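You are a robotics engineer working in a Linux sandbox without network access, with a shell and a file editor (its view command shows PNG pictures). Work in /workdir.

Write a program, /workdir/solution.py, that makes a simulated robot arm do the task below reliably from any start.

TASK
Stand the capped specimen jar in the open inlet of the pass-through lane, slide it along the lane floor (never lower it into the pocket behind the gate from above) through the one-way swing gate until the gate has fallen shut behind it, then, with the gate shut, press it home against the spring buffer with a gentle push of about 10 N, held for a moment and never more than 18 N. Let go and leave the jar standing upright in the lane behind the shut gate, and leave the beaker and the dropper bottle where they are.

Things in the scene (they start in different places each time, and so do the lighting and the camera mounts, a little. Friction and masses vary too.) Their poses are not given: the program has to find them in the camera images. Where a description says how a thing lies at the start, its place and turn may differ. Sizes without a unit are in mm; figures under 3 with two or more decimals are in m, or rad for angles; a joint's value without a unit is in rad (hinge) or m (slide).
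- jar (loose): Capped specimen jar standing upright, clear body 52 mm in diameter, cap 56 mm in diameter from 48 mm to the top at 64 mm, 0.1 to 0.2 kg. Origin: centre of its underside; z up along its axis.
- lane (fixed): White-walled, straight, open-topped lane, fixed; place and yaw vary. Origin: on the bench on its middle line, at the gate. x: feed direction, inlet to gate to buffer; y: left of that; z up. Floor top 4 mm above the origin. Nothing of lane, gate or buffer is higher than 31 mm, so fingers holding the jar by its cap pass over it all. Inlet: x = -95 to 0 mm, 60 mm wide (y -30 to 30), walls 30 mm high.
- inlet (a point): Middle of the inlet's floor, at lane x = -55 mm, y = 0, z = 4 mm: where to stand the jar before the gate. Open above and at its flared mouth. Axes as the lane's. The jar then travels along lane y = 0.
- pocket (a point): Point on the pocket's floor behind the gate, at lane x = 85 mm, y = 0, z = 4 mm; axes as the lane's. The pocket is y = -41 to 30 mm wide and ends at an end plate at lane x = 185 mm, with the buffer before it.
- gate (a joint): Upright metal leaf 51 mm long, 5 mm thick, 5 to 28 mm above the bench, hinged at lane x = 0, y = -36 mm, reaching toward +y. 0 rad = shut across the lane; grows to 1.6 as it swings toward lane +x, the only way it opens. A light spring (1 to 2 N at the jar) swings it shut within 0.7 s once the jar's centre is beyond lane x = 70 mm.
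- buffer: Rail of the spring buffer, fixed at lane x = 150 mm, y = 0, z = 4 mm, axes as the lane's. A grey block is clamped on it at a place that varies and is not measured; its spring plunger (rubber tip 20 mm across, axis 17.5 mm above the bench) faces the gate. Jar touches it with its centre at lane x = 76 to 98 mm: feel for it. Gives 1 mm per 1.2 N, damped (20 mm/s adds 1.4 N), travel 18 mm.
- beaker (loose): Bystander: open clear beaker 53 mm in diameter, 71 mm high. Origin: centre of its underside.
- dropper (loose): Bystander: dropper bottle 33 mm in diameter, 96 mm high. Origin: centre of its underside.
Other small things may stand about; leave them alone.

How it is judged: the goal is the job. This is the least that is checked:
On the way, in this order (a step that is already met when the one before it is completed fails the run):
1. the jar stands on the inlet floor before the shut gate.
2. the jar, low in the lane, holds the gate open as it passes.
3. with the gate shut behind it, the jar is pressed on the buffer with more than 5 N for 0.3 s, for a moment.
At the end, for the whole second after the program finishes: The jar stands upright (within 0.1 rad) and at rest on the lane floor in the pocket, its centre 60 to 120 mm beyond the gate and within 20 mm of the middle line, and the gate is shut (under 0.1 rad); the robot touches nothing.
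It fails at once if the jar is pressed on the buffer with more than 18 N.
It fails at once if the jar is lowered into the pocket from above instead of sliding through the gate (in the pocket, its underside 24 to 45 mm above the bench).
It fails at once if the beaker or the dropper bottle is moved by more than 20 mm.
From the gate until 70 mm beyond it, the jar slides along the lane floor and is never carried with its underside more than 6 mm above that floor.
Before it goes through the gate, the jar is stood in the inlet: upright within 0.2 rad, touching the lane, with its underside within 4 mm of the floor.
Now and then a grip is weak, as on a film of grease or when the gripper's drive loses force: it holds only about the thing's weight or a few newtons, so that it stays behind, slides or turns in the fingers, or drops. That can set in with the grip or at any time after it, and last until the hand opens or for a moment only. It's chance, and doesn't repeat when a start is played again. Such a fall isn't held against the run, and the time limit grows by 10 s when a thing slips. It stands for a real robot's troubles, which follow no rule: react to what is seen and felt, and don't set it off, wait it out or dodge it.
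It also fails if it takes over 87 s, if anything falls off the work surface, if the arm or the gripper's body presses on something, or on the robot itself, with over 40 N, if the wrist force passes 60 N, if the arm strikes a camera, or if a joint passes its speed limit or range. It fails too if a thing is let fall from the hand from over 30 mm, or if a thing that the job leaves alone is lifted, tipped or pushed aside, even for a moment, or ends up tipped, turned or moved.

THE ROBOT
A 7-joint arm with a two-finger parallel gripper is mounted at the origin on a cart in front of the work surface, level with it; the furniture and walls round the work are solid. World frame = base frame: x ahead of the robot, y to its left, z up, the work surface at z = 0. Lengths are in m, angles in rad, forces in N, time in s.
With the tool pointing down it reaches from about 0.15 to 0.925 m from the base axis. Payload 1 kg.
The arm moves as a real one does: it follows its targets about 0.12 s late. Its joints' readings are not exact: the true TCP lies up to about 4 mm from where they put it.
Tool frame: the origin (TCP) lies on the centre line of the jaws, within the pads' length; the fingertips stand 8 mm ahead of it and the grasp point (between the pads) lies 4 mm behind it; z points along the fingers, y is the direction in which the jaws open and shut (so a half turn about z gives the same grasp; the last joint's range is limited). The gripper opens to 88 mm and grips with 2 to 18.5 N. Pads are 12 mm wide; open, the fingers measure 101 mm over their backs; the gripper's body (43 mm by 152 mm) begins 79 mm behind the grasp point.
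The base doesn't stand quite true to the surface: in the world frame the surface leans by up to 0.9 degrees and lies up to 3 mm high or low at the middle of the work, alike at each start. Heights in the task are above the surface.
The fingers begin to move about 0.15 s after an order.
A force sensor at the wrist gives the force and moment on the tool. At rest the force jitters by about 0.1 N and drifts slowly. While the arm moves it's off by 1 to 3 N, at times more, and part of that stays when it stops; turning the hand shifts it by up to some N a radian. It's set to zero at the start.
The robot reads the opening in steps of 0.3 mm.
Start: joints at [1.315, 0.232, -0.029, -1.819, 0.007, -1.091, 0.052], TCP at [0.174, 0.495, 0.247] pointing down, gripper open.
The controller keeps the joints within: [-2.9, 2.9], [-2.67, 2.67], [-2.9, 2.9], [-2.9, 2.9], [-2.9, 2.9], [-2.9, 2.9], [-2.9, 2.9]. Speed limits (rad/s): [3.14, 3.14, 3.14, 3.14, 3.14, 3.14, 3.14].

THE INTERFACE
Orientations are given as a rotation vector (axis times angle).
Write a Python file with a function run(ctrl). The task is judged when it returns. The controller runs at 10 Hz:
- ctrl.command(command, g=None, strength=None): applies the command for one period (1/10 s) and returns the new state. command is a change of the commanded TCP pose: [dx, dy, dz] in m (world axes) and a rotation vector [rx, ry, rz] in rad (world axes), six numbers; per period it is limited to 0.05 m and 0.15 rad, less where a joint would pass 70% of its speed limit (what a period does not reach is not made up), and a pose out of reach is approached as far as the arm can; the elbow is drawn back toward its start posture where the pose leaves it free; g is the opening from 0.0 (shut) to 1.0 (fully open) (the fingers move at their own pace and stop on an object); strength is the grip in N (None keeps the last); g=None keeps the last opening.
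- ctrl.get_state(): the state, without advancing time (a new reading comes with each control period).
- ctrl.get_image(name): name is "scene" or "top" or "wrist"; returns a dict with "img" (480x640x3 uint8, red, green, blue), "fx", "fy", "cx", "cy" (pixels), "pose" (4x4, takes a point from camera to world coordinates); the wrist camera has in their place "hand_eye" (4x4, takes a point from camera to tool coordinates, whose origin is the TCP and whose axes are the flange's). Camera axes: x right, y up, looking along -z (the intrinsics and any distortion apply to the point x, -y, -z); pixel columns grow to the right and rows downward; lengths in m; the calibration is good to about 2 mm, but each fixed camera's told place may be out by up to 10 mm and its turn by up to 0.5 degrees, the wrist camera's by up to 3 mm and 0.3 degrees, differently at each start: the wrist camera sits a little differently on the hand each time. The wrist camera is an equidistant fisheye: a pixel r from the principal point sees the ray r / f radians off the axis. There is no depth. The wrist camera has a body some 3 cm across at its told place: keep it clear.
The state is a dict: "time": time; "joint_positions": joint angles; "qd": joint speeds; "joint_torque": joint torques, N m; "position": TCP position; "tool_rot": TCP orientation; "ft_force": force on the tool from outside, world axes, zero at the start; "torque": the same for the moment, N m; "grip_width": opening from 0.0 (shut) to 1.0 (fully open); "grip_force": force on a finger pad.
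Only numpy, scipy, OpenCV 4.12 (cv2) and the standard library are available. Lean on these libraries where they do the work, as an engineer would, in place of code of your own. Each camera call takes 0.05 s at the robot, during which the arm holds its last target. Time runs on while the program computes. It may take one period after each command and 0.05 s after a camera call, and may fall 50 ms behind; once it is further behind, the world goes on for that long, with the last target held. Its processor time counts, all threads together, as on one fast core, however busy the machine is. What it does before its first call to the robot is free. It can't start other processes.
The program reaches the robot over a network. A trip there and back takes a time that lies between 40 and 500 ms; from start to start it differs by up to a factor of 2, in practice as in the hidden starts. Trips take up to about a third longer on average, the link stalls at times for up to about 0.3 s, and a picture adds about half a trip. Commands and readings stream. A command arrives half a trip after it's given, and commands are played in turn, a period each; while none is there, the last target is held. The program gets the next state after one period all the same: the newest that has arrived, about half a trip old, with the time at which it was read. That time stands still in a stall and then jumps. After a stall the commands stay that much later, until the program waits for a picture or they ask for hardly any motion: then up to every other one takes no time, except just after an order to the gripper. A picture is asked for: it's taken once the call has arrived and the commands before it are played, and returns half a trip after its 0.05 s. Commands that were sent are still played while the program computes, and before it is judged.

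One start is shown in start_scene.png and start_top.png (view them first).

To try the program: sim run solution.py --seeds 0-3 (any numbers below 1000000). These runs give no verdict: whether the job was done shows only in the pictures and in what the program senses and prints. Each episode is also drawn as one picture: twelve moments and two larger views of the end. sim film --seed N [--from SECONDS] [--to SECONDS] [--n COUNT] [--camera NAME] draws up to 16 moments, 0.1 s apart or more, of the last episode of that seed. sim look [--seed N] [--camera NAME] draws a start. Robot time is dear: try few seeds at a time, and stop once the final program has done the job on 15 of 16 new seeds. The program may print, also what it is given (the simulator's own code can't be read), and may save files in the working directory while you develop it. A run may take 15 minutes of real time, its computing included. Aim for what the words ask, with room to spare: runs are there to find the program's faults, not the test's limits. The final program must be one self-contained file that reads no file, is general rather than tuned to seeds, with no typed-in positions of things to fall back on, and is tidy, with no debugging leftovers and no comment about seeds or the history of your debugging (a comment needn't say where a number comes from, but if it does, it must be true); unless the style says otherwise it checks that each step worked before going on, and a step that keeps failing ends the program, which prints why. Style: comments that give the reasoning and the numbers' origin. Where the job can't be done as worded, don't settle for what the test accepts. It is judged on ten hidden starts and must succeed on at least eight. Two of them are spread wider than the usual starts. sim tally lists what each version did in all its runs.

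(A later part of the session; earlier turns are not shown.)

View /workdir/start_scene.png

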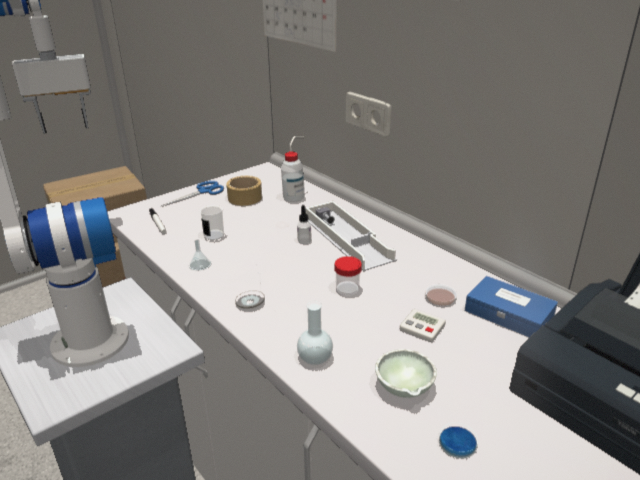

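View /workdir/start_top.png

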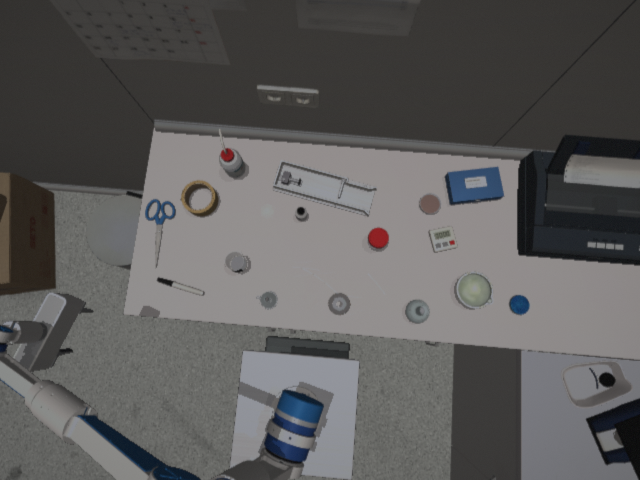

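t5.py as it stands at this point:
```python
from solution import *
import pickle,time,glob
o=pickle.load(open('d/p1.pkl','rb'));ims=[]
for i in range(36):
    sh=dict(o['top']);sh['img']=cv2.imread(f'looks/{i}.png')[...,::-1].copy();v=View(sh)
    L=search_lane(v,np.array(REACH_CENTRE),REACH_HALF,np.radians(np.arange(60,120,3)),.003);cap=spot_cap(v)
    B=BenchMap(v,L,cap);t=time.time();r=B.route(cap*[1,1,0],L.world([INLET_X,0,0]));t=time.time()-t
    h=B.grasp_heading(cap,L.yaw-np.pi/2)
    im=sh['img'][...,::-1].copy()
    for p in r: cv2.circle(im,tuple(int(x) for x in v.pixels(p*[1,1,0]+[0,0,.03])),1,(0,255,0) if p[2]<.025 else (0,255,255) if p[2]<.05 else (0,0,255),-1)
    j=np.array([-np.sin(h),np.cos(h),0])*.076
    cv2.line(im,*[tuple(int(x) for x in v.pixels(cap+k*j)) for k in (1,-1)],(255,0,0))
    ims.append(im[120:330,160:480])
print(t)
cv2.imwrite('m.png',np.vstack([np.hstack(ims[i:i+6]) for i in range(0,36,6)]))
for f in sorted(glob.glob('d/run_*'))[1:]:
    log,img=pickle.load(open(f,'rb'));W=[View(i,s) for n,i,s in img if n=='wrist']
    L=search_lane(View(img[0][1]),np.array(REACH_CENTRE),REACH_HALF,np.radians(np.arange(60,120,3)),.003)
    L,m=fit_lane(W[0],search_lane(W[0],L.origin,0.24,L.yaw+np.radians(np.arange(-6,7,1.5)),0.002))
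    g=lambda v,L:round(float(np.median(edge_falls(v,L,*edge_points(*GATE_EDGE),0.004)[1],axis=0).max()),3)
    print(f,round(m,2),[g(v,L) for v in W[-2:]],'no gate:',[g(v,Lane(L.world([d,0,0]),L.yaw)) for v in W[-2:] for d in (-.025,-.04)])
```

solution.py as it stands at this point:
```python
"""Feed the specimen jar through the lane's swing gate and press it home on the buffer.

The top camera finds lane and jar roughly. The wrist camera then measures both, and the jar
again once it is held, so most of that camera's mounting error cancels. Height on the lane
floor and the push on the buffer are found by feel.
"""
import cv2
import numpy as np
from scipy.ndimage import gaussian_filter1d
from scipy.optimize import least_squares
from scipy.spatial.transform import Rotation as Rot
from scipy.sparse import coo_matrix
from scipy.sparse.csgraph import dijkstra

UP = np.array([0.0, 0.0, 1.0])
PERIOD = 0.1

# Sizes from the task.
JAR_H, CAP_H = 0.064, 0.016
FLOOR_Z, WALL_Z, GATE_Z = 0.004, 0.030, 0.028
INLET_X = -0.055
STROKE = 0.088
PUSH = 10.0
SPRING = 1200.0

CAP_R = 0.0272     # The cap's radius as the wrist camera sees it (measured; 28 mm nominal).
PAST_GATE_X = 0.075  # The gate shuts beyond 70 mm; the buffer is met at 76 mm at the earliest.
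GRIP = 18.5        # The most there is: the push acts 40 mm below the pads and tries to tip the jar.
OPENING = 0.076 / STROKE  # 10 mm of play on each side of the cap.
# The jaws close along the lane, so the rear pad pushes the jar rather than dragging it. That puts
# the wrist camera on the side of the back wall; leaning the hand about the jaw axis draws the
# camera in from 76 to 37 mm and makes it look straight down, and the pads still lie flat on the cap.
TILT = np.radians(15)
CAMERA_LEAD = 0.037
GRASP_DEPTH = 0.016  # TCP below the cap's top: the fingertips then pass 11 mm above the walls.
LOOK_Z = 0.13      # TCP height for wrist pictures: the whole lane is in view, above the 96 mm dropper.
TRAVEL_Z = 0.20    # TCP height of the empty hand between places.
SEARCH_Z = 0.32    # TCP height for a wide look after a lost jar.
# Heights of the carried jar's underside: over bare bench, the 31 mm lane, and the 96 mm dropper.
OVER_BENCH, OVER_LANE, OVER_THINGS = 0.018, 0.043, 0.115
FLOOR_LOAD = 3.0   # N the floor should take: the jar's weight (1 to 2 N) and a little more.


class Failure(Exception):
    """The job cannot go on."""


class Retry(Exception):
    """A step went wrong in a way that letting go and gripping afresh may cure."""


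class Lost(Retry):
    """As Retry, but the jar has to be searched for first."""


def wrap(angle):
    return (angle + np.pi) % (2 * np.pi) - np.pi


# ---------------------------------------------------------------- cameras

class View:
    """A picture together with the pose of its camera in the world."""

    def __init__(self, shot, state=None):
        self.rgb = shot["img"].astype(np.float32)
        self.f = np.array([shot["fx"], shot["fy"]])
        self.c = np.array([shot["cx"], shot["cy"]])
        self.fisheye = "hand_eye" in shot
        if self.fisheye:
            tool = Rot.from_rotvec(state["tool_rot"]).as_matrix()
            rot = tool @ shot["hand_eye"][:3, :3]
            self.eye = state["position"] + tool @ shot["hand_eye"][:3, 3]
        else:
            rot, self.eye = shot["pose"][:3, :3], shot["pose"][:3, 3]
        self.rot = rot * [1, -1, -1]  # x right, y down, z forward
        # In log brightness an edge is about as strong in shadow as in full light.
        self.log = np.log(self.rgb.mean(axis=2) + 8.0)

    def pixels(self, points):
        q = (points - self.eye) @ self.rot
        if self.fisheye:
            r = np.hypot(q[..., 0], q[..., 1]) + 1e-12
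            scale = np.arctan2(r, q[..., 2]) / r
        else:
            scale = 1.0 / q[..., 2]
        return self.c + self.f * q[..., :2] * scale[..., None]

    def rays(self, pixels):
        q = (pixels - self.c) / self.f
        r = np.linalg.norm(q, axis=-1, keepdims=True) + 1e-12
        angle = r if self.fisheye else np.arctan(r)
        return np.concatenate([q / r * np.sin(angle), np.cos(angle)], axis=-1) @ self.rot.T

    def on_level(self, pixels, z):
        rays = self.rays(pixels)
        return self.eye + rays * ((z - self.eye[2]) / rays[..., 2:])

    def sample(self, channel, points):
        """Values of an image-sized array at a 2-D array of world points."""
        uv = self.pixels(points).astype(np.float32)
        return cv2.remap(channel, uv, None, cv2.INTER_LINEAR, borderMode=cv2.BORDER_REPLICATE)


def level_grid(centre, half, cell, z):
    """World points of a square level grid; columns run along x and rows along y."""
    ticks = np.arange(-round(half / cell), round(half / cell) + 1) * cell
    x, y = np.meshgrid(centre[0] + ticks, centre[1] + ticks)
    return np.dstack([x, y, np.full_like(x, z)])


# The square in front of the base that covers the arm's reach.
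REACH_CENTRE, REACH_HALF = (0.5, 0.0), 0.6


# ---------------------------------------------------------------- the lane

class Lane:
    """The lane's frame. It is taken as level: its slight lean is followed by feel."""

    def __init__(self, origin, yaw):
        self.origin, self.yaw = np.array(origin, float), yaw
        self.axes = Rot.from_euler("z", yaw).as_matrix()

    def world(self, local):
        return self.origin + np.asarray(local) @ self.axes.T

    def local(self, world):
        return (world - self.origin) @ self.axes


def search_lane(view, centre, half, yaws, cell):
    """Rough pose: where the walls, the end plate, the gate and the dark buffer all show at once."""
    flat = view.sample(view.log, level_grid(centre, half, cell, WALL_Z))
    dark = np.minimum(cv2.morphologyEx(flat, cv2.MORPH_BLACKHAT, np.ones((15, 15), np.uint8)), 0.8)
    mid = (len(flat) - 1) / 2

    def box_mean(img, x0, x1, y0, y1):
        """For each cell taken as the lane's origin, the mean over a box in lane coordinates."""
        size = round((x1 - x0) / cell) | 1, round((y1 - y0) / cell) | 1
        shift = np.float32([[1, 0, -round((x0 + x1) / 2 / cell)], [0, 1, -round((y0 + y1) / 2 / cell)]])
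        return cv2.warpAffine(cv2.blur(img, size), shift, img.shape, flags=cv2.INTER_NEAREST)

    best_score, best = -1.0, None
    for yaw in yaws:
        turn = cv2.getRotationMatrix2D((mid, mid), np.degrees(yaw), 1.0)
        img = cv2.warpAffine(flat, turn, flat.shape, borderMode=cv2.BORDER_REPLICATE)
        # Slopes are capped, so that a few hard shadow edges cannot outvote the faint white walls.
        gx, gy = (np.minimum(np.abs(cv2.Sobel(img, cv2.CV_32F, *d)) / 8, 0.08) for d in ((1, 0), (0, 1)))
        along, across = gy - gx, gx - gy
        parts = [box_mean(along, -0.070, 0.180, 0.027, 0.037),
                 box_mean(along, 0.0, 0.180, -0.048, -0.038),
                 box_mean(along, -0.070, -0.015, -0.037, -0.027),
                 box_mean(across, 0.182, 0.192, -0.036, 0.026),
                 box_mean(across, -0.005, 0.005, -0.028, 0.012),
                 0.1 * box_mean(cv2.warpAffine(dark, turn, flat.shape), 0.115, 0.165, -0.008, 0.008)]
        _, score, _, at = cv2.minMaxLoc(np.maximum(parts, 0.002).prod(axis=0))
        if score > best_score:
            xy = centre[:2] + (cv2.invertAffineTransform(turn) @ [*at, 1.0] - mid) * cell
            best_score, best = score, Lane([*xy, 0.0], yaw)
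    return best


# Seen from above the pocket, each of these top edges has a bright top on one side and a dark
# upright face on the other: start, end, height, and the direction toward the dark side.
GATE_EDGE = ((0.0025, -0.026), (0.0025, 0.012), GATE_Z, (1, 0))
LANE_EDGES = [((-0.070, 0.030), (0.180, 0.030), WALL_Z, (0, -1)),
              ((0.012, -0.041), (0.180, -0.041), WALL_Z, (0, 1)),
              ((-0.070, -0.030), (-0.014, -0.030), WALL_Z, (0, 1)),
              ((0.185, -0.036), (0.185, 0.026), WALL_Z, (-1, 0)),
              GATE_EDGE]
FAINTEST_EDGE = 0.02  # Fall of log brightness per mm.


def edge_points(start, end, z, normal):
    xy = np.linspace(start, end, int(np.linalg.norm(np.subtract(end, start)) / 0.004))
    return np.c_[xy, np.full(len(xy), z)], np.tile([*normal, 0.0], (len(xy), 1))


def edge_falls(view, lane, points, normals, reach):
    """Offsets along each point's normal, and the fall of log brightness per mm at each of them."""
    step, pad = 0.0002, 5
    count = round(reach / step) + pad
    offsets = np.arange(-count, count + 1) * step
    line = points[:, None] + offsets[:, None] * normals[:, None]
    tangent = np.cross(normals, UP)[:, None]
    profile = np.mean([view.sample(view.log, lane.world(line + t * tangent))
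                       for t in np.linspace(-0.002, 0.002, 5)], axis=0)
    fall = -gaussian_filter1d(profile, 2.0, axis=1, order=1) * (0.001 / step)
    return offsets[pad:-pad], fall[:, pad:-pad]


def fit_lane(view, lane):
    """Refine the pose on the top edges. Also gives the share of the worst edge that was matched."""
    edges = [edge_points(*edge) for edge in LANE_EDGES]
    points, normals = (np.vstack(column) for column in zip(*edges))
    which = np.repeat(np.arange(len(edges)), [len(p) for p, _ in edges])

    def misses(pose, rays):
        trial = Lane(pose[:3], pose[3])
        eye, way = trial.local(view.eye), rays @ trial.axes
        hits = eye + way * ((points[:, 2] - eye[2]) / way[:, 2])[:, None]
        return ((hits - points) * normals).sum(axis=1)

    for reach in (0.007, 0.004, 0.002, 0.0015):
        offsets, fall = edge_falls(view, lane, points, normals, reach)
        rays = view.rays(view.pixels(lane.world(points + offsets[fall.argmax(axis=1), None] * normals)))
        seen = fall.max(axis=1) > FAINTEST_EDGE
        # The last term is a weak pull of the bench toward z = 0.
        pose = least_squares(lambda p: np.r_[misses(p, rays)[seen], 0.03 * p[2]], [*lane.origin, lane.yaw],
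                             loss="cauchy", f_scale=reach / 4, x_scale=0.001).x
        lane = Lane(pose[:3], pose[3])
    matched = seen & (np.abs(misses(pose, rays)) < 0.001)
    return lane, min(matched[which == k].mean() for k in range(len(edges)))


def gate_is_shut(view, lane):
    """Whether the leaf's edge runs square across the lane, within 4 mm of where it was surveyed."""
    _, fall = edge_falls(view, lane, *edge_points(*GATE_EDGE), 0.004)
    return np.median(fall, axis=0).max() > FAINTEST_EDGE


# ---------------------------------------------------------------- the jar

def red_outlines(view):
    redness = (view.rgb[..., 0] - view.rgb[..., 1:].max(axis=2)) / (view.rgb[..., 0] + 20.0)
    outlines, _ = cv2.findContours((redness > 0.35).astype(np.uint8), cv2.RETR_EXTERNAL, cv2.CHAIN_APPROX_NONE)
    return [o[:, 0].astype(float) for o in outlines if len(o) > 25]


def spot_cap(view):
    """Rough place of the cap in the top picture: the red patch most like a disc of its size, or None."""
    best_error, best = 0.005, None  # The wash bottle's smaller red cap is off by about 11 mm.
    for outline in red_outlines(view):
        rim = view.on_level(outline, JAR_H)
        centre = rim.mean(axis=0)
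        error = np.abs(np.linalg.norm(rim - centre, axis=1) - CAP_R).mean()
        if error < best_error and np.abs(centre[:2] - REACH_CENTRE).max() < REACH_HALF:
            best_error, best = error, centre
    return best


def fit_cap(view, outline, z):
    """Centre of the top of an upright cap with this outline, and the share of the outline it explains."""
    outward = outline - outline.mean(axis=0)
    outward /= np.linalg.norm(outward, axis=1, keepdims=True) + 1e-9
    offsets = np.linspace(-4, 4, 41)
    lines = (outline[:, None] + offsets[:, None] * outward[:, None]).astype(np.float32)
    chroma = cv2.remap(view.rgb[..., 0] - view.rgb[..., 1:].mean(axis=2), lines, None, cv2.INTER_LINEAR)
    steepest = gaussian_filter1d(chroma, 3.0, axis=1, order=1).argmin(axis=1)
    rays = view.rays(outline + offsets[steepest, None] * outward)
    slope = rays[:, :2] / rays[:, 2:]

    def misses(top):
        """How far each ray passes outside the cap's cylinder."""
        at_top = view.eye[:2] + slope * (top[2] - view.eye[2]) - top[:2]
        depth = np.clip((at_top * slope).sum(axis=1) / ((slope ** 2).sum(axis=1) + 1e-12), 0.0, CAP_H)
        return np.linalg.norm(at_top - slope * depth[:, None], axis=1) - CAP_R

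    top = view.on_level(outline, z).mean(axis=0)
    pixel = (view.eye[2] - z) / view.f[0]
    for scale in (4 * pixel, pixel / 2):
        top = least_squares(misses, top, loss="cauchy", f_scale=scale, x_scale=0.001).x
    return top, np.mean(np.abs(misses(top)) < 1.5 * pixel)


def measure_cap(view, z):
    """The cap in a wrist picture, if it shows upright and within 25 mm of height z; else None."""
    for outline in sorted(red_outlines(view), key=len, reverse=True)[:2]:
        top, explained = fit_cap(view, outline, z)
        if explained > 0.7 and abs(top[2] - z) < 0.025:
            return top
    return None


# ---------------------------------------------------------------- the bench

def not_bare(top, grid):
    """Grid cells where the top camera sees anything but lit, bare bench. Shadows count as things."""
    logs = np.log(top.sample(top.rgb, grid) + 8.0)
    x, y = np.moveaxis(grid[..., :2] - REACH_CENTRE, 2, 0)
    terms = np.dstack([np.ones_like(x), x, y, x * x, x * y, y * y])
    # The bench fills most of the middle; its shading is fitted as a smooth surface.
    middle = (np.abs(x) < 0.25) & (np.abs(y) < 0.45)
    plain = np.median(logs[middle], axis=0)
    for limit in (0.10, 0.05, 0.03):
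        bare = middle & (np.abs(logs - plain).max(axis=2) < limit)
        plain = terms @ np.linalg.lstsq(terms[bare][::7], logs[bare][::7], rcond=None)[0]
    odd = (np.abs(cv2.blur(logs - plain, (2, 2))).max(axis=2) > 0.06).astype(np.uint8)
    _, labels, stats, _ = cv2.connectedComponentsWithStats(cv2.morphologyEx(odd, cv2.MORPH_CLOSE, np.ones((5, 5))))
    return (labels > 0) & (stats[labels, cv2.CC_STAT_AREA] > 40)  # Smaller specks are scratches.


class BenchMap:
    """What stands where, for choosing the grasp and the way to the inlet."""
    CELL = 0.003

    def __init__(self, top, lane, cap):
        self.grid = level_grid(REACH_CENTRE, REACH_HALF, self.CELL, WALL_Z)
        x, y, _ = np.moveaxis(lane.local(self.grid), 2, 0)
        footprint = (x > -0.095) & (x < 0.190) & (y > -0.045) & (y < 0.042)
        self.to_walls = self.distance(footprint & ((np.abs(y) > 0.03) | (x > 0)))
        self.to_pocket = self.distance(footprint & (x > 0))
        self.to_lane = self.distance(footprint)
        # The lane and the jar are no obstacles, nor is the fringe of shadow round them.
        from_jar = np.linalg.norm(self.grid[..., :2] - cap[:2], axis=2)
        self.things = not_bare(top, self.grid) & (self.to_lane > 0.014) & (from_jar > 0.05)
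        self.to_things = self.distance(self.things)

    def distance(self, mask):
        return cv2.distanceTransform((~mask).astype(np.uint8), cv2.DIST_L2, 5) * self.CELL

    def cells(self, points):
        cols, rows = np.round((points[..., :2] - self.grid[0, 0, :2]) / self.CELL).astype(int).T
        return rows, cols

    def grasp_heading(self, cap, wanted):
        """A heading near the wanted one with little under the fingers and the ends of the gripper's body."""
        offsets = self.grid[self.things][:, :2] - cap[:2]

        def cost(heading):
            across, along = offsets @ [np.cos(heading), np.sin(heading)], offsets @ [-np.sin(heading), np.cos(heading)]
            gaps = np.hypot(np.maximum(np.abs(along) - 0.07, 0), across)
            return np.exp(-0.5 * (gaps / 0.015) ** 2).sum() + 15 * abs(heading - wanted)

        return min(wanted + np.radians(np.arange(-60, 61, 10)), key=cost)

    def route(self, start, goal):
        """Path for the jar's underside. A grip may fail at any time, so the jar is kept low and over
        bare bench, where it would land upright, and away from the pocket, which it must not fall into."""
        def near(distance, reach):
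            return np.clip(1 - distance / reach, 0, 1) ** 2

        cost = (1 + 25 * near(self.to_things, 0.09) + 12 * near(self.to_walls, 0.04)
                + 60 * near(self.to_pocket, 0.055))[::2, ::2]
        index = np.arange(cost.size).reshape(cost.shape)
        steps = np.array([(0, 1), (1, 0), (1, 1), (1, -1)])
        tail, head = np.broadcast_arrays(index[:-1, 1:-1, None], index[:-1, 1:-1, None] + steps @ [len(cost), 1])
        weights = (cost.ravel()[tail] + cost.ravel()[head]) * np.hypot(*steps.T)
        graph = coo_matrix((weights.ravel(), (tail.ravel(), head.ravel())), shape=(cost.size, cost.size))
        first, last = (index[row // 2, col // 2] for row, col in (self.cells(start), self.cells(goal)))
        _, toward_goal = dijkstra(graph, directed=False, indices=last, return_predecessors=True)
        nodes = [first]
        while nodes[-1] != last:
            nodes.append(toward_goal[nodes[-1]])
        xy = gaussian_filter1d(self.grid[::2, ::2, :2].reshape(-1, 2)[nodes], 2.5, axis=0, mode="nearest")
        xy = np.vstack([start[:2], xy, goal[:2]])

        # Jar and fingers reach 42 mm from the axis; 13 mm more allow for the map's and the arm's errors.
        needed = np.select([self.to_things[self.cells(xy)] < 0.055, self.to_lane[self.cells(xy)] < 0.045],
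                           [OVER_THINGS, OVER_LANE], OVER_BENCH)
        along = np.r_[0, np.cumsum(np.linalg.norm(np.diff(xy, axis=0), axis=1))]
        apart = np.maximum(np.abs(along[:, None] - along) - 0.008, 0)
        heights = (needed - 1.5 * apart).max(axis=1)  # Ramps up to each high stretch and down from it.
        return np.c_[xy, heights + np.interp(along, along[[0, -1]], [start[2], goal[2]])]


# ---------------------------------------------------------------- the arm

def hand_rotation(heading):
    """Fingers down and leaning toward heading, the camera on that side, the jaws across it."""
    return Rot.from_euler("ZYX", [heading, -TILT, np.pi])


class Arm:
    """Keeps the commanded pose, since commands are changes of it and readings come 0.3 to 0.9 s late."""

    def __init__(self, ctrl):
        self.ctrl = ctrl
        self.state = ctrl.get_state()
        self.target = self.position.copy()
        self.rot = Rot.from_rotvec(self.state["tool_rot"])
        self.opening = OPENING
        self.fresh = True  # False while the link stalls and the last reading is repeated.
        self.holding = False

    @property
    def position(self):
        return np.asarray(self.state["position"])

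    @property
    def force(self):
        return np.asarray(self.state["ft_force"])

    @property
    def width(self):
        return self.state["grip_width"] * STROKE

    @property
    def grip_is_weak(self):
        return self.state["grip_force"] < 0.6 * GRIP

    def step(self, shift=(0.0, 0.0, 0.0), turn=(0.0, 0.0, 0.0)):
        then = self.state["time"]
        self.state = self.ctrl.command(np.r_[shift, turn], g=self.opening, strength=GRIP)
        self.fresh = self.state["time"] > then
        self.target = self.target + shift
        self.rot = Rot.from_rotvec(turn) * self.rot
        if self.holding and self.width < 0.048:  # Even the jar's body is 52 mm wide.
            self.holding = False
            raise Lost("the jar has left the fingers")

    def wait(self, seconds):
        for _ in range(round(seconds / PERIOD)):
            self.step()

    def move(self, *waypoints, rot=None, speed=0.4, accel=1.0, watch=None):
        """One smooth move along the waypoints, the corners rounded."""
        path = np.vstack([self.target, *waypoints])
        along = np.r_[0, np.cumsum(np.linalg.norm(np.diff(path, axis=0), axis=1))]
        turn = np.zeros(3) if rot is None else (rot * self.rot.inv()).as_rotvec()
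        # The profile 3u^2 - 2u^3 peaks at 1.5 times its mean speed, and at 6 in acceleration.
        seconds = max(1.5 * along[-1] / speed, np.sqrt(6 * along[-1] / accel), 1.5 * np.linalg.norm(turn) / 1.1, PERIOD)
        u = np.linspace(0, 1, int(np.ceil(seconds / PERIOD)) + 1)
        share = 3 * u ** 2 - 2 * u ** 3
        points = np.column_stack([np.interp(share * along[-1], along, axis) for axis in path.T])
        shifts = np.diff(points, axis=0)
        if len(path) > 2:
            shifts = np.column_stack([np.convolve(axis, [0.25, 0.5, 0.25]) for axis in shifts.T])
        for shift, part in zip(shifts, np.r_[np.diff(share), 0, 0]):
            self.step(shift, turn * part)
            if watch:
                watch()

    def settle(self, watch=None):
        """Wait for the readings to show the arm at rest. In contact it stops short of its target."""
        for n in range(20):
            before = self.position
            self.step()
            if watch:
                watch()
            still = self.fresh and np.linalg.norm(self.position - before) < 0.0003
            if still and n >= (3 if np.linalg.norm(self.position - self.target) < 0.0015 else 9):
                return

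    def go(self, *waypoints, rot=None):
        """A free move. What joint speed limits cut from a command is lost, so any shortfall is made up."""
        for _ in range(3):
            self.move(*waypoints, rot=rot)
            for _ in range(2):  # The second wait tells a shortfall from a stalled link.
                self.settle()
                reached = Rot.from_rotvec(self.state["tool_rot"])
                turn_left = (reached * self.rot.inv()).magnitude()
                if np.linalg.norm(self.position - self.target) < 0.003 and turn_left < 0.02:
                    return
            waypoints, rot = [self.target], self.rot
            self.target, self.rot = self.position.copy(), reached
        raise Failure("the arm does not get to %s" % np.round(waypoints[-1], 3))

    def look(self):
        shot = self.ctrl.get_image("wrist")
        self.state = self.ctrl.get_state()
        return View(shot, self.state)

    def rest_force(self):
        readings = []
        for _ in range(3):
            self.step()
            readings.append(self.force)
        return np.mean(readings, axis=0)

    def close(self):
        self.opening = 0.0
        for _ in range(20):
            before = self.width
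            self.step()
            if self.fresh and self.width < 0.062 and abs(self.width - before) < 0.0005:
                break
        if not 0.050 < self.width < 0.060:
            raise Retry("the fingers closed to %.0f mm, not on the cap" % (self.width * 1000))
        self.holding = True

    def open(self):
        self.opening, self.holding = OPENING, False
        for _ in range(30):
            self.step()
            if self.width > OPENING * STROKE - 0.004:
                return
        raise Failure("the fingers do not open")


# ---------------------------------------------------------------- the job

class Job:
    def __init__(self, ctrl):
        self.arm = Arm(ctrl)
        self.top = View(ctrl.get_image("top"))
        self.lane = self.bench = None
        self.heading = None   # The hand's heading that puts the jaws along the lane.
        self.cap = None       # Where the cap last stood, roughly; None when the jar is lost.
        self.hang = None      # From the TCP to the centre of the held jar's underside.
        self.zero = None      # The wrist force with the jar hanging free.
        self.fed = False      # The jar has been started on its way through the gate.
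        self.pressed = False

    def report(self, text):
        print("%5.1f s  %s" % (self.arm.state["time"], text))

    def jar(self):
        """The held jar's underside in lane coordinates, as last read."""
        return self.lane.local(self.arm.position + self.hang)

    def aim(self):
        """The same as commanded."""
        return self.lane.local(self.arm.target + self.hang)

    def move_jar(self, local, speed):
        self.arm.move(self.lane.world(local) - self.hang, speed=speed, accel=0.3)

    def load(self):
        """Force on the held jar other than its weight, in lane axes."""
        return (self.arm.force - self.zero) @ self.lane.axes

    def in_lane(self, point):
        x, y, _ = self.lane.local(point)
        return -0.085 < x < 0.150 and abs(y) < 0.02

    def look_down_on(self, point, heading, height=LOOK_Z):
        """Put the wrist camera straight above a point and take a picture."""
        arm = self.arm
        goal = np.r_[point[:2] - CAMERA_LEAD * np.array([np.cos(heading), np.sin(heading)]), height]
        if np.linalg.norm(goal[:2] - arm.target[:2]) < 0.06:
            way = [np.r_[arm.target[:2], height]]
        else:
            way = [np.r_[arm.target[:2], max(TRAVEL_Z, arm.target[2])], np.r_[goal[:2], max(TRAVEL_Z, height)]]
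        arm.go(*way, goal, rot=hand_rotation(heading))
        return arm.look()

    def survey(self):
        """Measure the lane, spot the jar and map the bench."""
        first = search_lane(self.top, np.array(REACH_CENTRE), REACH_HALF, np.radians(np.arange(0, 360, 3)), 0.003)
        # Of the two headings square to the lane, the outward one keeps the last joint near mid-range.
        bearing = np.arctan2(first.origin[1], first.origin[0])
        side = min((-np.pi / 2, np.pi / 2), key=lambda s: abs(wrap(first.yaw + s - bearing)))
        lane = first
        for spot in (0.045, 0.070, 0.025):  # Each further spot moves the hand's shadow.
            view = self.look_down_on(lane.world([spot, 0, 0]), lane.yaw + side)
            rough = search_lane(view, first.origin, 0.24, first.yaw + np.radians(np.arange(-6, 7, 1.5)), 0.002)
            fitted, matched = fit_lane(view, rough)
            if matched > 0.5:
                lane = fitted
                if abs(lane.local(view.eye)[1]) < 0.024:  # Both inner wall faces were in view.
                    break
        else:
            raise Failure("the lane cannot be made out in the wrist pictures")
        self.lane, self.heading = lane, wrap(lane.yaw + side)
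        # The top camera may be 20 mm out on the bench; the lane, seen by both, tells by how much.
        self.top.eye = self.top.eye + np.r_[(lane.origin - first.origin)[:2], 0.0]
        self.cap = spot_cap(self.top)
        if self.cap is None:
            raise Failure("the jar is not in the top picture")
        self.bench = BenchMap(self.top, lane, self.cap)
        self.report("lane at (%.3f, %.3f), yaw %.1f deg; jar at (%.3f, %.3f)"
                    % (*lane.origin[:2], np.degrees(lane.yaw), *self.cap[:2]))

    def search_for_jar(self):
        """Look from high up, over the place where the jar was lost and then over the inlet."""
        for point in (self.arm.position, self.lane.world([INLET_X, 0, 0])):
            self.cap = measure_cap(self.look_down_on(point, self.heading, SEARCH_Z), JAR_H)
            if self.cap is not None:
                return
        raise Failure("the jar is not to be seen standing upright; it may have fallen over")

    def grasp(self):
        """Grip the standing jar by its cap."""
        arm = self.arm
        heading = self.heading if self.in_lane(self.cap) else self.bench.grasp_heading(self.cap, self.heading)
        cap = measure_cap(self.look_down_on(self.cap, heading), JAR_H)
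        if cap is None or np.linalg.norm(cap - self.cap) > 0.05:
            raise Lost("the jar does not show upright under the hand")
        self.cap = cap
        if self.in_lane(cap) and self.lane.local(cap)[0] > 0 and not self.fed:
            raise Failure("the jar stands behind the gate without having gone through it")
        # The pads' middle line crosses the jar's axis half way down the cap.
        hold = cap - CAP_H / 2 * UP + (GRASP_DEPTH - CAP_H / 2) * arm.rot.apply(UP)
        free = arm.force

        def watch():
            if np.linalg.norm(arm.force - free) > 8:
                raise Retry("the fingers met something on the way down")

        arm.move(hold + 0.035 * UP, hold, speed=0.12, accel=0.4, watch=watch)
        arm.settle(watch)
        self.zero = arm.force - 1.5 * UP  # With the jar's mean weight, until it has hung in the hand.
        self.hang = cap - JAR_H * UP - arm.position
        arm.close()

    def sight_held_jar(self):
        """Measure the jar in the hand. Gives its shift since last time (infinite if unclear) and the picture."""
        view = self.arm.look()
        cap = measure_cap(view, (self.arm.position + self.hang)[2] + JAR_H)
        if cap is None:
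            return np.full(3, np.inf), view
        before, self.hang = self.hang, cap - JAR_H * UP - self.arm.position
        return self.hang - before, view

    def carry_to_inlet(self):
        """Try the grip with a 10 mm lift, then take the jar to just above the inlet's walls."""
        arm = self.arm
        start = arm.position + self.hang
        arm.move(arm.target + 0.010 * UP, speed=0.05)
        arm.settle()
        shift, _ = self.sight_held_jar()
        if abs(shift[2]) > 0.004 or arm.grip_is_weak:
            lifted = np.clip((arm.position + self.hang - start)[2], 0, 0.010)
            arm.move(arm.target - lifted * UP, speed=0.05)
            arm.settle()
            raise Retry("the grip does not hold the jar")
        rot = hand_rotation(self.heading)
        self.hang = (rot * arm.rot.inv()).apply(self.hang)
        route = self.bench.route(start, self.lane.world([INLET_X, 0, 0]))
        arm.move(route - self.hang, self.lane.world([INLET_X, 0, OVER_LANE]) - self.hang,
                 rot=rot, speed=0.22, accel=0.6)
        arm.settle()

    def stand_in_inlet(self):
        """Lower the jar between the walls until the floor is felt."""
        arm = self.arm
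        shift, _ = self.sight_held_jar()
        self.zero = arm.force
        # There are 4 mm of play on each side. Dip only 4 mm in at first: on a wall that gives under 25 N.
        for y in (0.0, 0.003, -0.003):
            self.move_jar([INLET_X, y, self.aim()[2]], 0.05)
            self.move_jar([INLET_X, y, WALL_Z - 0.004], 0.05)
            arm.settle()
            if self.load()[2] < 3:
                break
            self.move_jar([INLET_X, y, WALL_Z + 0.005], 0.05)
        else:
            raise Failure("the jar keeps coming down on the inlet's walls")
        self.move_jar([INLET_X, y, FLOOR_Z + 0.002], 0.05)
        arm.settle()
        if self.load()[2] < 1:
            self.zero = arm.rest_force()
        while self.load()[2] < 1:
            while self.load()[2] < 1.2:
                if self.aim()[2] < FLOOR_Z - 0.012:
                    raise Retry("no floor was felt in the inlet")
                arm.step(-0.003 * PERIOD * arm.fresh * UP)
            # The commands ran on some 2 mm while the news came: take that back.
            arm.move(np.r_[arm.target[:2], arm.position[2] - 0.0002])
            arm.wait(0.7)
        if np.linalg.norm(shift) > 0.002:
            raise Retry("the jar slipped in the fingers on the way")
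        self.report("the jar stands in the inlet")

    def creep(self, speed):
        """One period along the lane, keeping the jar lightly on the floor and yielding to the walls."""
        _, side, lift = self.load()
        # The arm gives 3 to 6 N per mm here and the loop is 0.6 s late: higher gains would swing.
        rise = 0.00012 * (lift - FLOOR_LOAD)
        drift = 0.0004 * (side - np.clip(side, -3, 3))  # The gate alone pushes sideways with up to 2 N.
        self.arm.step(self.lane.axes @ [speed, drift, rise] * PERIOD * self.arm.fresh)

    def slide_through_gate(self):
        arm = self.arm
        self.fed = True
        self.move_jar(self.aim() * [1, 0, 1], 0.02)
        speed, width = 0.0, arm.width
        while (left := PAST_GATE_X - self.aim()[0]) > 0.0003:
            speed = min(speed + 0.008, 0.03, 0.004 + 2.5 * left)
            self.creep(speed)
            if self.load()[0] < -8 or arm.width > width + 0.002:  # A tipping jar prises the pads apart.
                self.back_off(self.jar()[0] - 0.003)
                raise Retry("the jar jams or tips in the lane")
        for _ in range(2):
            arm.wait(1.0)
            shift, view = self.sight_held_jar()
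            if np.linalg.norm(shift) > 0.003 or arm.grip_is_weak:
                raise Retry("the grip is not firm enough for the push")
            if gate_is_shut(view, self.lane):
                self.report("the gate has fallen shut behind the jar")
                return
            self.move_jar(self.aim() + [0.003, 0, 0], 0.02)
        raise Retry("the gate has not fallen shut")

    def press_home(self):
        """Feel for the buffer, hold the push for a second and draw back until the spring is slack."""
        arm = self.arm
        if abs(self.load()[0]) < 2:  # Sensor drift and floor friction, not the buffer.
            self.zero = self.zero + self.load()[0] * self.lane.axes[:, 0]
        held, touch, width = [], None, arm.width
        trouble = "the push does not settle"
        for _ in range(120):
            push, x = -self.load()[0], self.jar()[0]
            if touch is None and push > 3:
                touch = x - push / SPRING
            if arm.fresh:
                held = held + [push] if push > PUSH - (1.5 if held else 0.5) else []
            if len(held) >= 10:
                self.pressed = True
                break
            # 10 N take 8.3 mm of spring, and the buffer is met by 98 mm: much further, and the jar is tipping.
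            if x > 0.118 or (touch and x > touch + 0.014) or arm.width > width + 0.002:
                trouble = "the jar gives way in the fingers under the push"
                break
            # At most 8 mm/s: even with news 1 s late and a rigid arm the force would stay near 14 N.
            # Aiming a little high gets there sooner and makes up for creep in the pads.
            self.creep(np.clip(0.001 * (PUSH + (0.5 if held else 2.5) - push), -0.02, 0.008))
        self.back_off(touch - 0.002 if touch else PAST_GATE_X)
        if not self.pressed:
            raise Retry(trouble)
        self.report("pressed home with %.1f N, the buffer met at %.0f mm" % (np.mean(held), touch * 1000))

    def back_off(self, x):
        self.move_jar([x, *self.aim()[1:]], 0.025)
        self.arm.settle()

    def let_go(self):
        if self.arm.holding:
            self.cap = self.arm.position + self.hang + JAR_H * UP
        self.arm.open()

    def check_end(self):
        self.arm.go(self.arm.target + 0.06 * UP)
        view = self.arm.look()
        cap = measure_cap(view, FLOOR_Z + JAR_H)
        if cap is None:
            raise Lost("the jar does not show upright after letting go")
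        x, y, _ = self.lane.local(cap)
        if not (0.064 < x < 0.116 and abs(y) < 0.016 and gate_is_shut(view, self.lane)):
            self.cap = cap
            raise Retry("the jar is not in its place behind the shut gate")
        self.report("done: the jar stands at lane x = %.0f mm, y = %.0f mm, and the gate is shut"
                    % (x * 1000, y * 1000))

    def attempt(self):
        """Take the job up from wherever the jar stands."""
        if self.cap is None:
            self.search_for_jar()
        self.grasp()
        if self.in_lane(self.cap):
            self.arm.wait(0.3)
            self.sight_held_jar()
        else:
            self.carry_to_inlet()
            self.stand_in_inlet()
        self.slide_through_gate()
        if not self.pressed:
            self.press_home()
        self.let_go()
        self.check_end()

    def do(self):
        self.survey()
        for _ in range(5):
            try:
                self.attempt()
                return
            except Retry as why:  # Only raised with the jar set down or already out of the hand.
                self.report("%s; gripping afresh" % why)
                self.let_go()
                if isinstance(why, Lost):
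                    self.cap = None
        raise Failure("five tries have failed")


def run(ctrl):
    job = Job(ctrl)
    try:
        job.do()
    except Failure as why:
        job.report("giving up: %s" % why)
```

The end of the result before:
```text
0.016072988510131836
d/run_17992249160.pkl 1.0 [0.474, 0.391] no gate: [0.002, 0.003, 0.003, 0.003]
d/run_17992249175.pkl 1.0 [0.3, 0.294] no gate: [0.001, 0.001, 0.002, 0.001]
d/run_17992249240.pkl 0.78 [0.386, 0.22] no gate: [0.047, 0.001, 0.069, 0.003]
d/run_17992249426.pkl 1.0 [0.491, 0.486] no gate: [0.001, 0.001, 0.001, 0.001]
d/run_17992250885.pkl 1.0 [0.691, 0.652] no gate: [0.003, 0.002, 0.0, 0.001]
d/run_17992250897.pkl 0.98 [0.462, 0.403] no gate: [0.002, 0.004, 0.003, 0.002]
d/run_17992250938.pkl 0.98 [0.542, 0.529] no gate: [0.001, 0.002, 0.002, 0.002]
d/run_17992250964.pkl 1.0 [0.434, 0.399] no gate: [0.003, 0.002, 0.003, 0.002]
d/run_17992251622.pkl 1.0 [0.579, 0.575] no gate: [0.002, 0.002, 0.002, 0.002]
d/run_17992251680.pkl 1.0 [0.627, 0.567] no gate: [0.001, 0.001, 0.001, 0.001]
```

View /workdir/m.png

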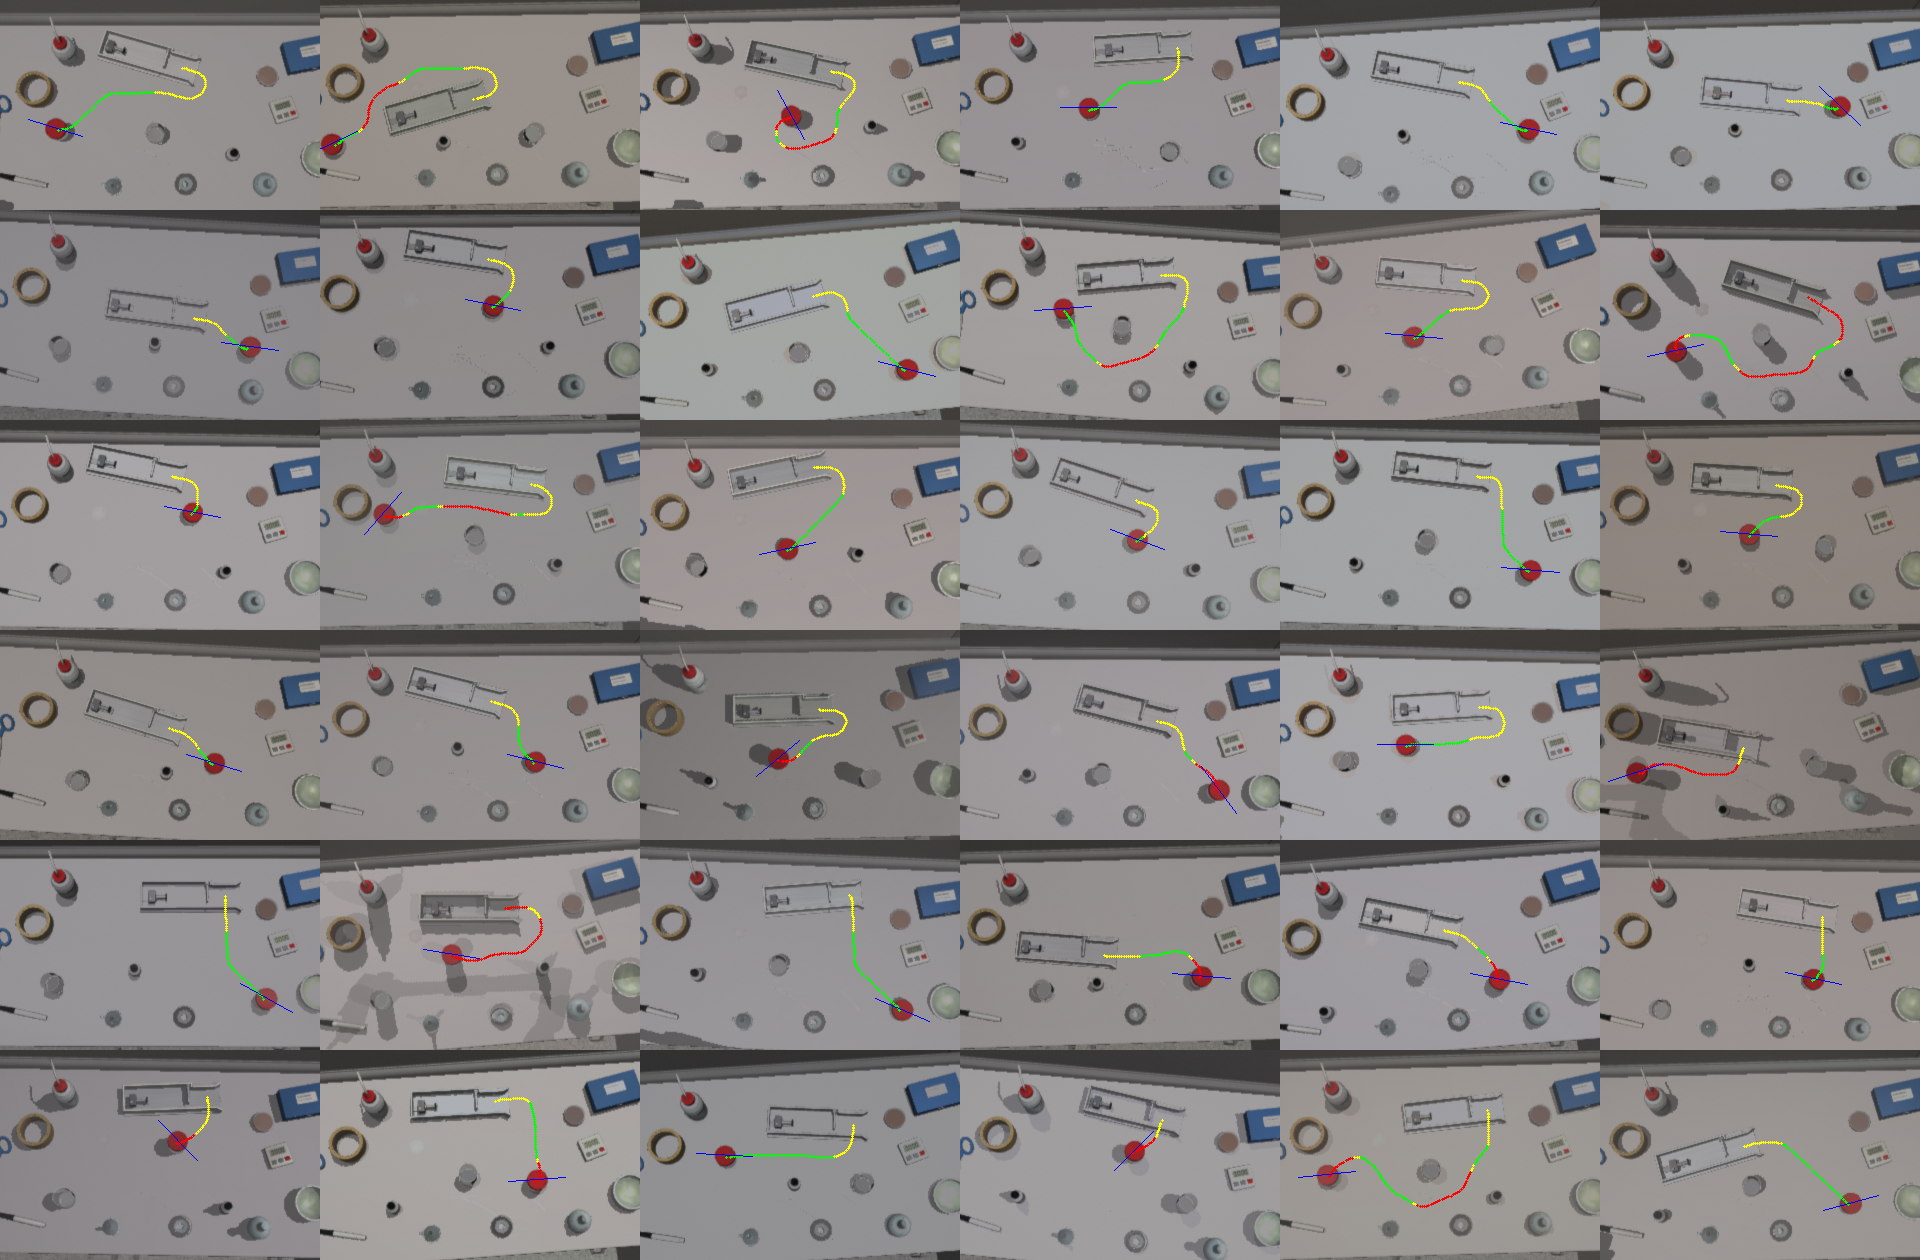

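```bash
cd /workdir; python3 - <<'E'
s=open('solution.py').read()
s=s.replace('''        self.to_things = self.distance(self.things)
''','''        self.to_things = self.distance(self.things)
        # The other red cap is the wash bottle's, the one thing too tall to carry the jar over.
        red = (top.sample(redness(top), self.grid) > RED) & self.things
        self.to_bottle = self.distance(cv2.erode(red.astype(np.uint8), np.ones((5, 5))) > 0)
''')
s=s.replace('''                + 60 * near(self.to_pocket, 0.055))[::2, ::2]''','''                + 60 * near(self.to_pocket, 0.055) + 300 * near(self.to_bottle, 0.18))[::2, ::2]''')
s=s.replace('''def red_outlines(view):
    redness = (view.rgb[..., 0] - view.rgb[..., 1:].max(axis=2)) / (view.rgb[..., 0] + 20.0)
    outlines, _ = cv2.findContours((redness > 0.35)''','''RED = 0.35


def redness(view):
    return (view.rgb[..., 0] - view.rgb[..., 1:].max(axis=2)) / (view.rgb[..., 0] + 20.0)


def red_outlines(view):
    outlines, _ = cv2.findContours((redness(view) > RED)''')
s=s.replace("return np.median(fall, axis=0).max() > FAINTEST_EDGE","return np.median(fall, axis=0).max() > 0.1  # Measured: 0.2 to 0.7 on the leaf, under 0.07 on bare floor.")
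open('solution.py','w').write(s)
E
cat > inj.txt <<'E'

import sys as _s
_cmd = _Rec.command
_n = {}
def _inj(s, cmd, g=None, strength=None):
    f = _s._getframe(); names = []
    while f: names.append(f.f_code.co_name); f = f.f_back
    for name in PLAN:
        if name in names:
            _n[name] = _n.get(name, 0) + 1
            a, b, kind = PLAN[name]
            if a <= _n[name] < b and g == 0:
                if _n[name] == a: print('INJECT', name, kind, s.log[-1][2]['position'])
                if kind == 'drop': g = 0.68
                else: strength = 2.0
    return _cmd(s, cmd, g=g, strength=strength)
_Rec.command = _inj
E
t(){ cat solution.py rec.txt inj.txt > inj$1.py; echo "PLAN=$3" >> inj$1.py; sim run inj$1.py --seeds $2; }
t A 0 "{'carry_to_inlet':(26,29,'drop'),'press_home':(1,45,'weak')}"
t B 9 "{'carry_to_inlet':(32,35,'drop'),'slide_through_gate':(12,70,'weak')}"; python3 t5.py | head -1
```

View /workdir/m.png

```text
seed 0: ran (22.57 s, 1.15 s of it while the program computed)
  peaks (forces smoothed over 0.04 s; joint_speed as a share of its limit): {'wrist_N': 1.48, 'joint_speed': 0.32}
  printed:
      5.4 s  lane at (0.637, -0.034), yaw 72.9 deg; jar at (0.445, 0.259)
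    INJECT carry_to_inlet drop [0.48214362 0.19215494 0.06720149]
     15.4 s  the jar has left the fingers; gripping afresh
     21.1 s  giving up: the jar is not to be seen standing upright; it may have fallen over
    d/run_17992260511.pkl
seed 0 drawn, picture: /workdir/pics/film_14_0.png
1 run
seed 9: ran (22.13 s, 1.06 s of it while the program computed)
  peaks (forces smoothed over 0.04 s; joint_speed as a share of its limit): {'wrist_N': 1.68, 'joint_speed': 0.3}
  printed:
      5.2 s  lane at (0.632, -0.076), yaw 98.9 deg; jar at (0.516, 0.133)
    INJECT carry_to_inlet drop [0.37654604 0.02227554 0.0862515 ]
     15.1 s  the jar has left the fingers; gripping afresh
     20.7 s  giving up: the jar is not to be seen standing upright; it may have fallen over
    d/run_17992260964.pkl
seed 9 drawn, picture: /workdir/pics/film_15_9.png
1 run
0.029366731643676758
```

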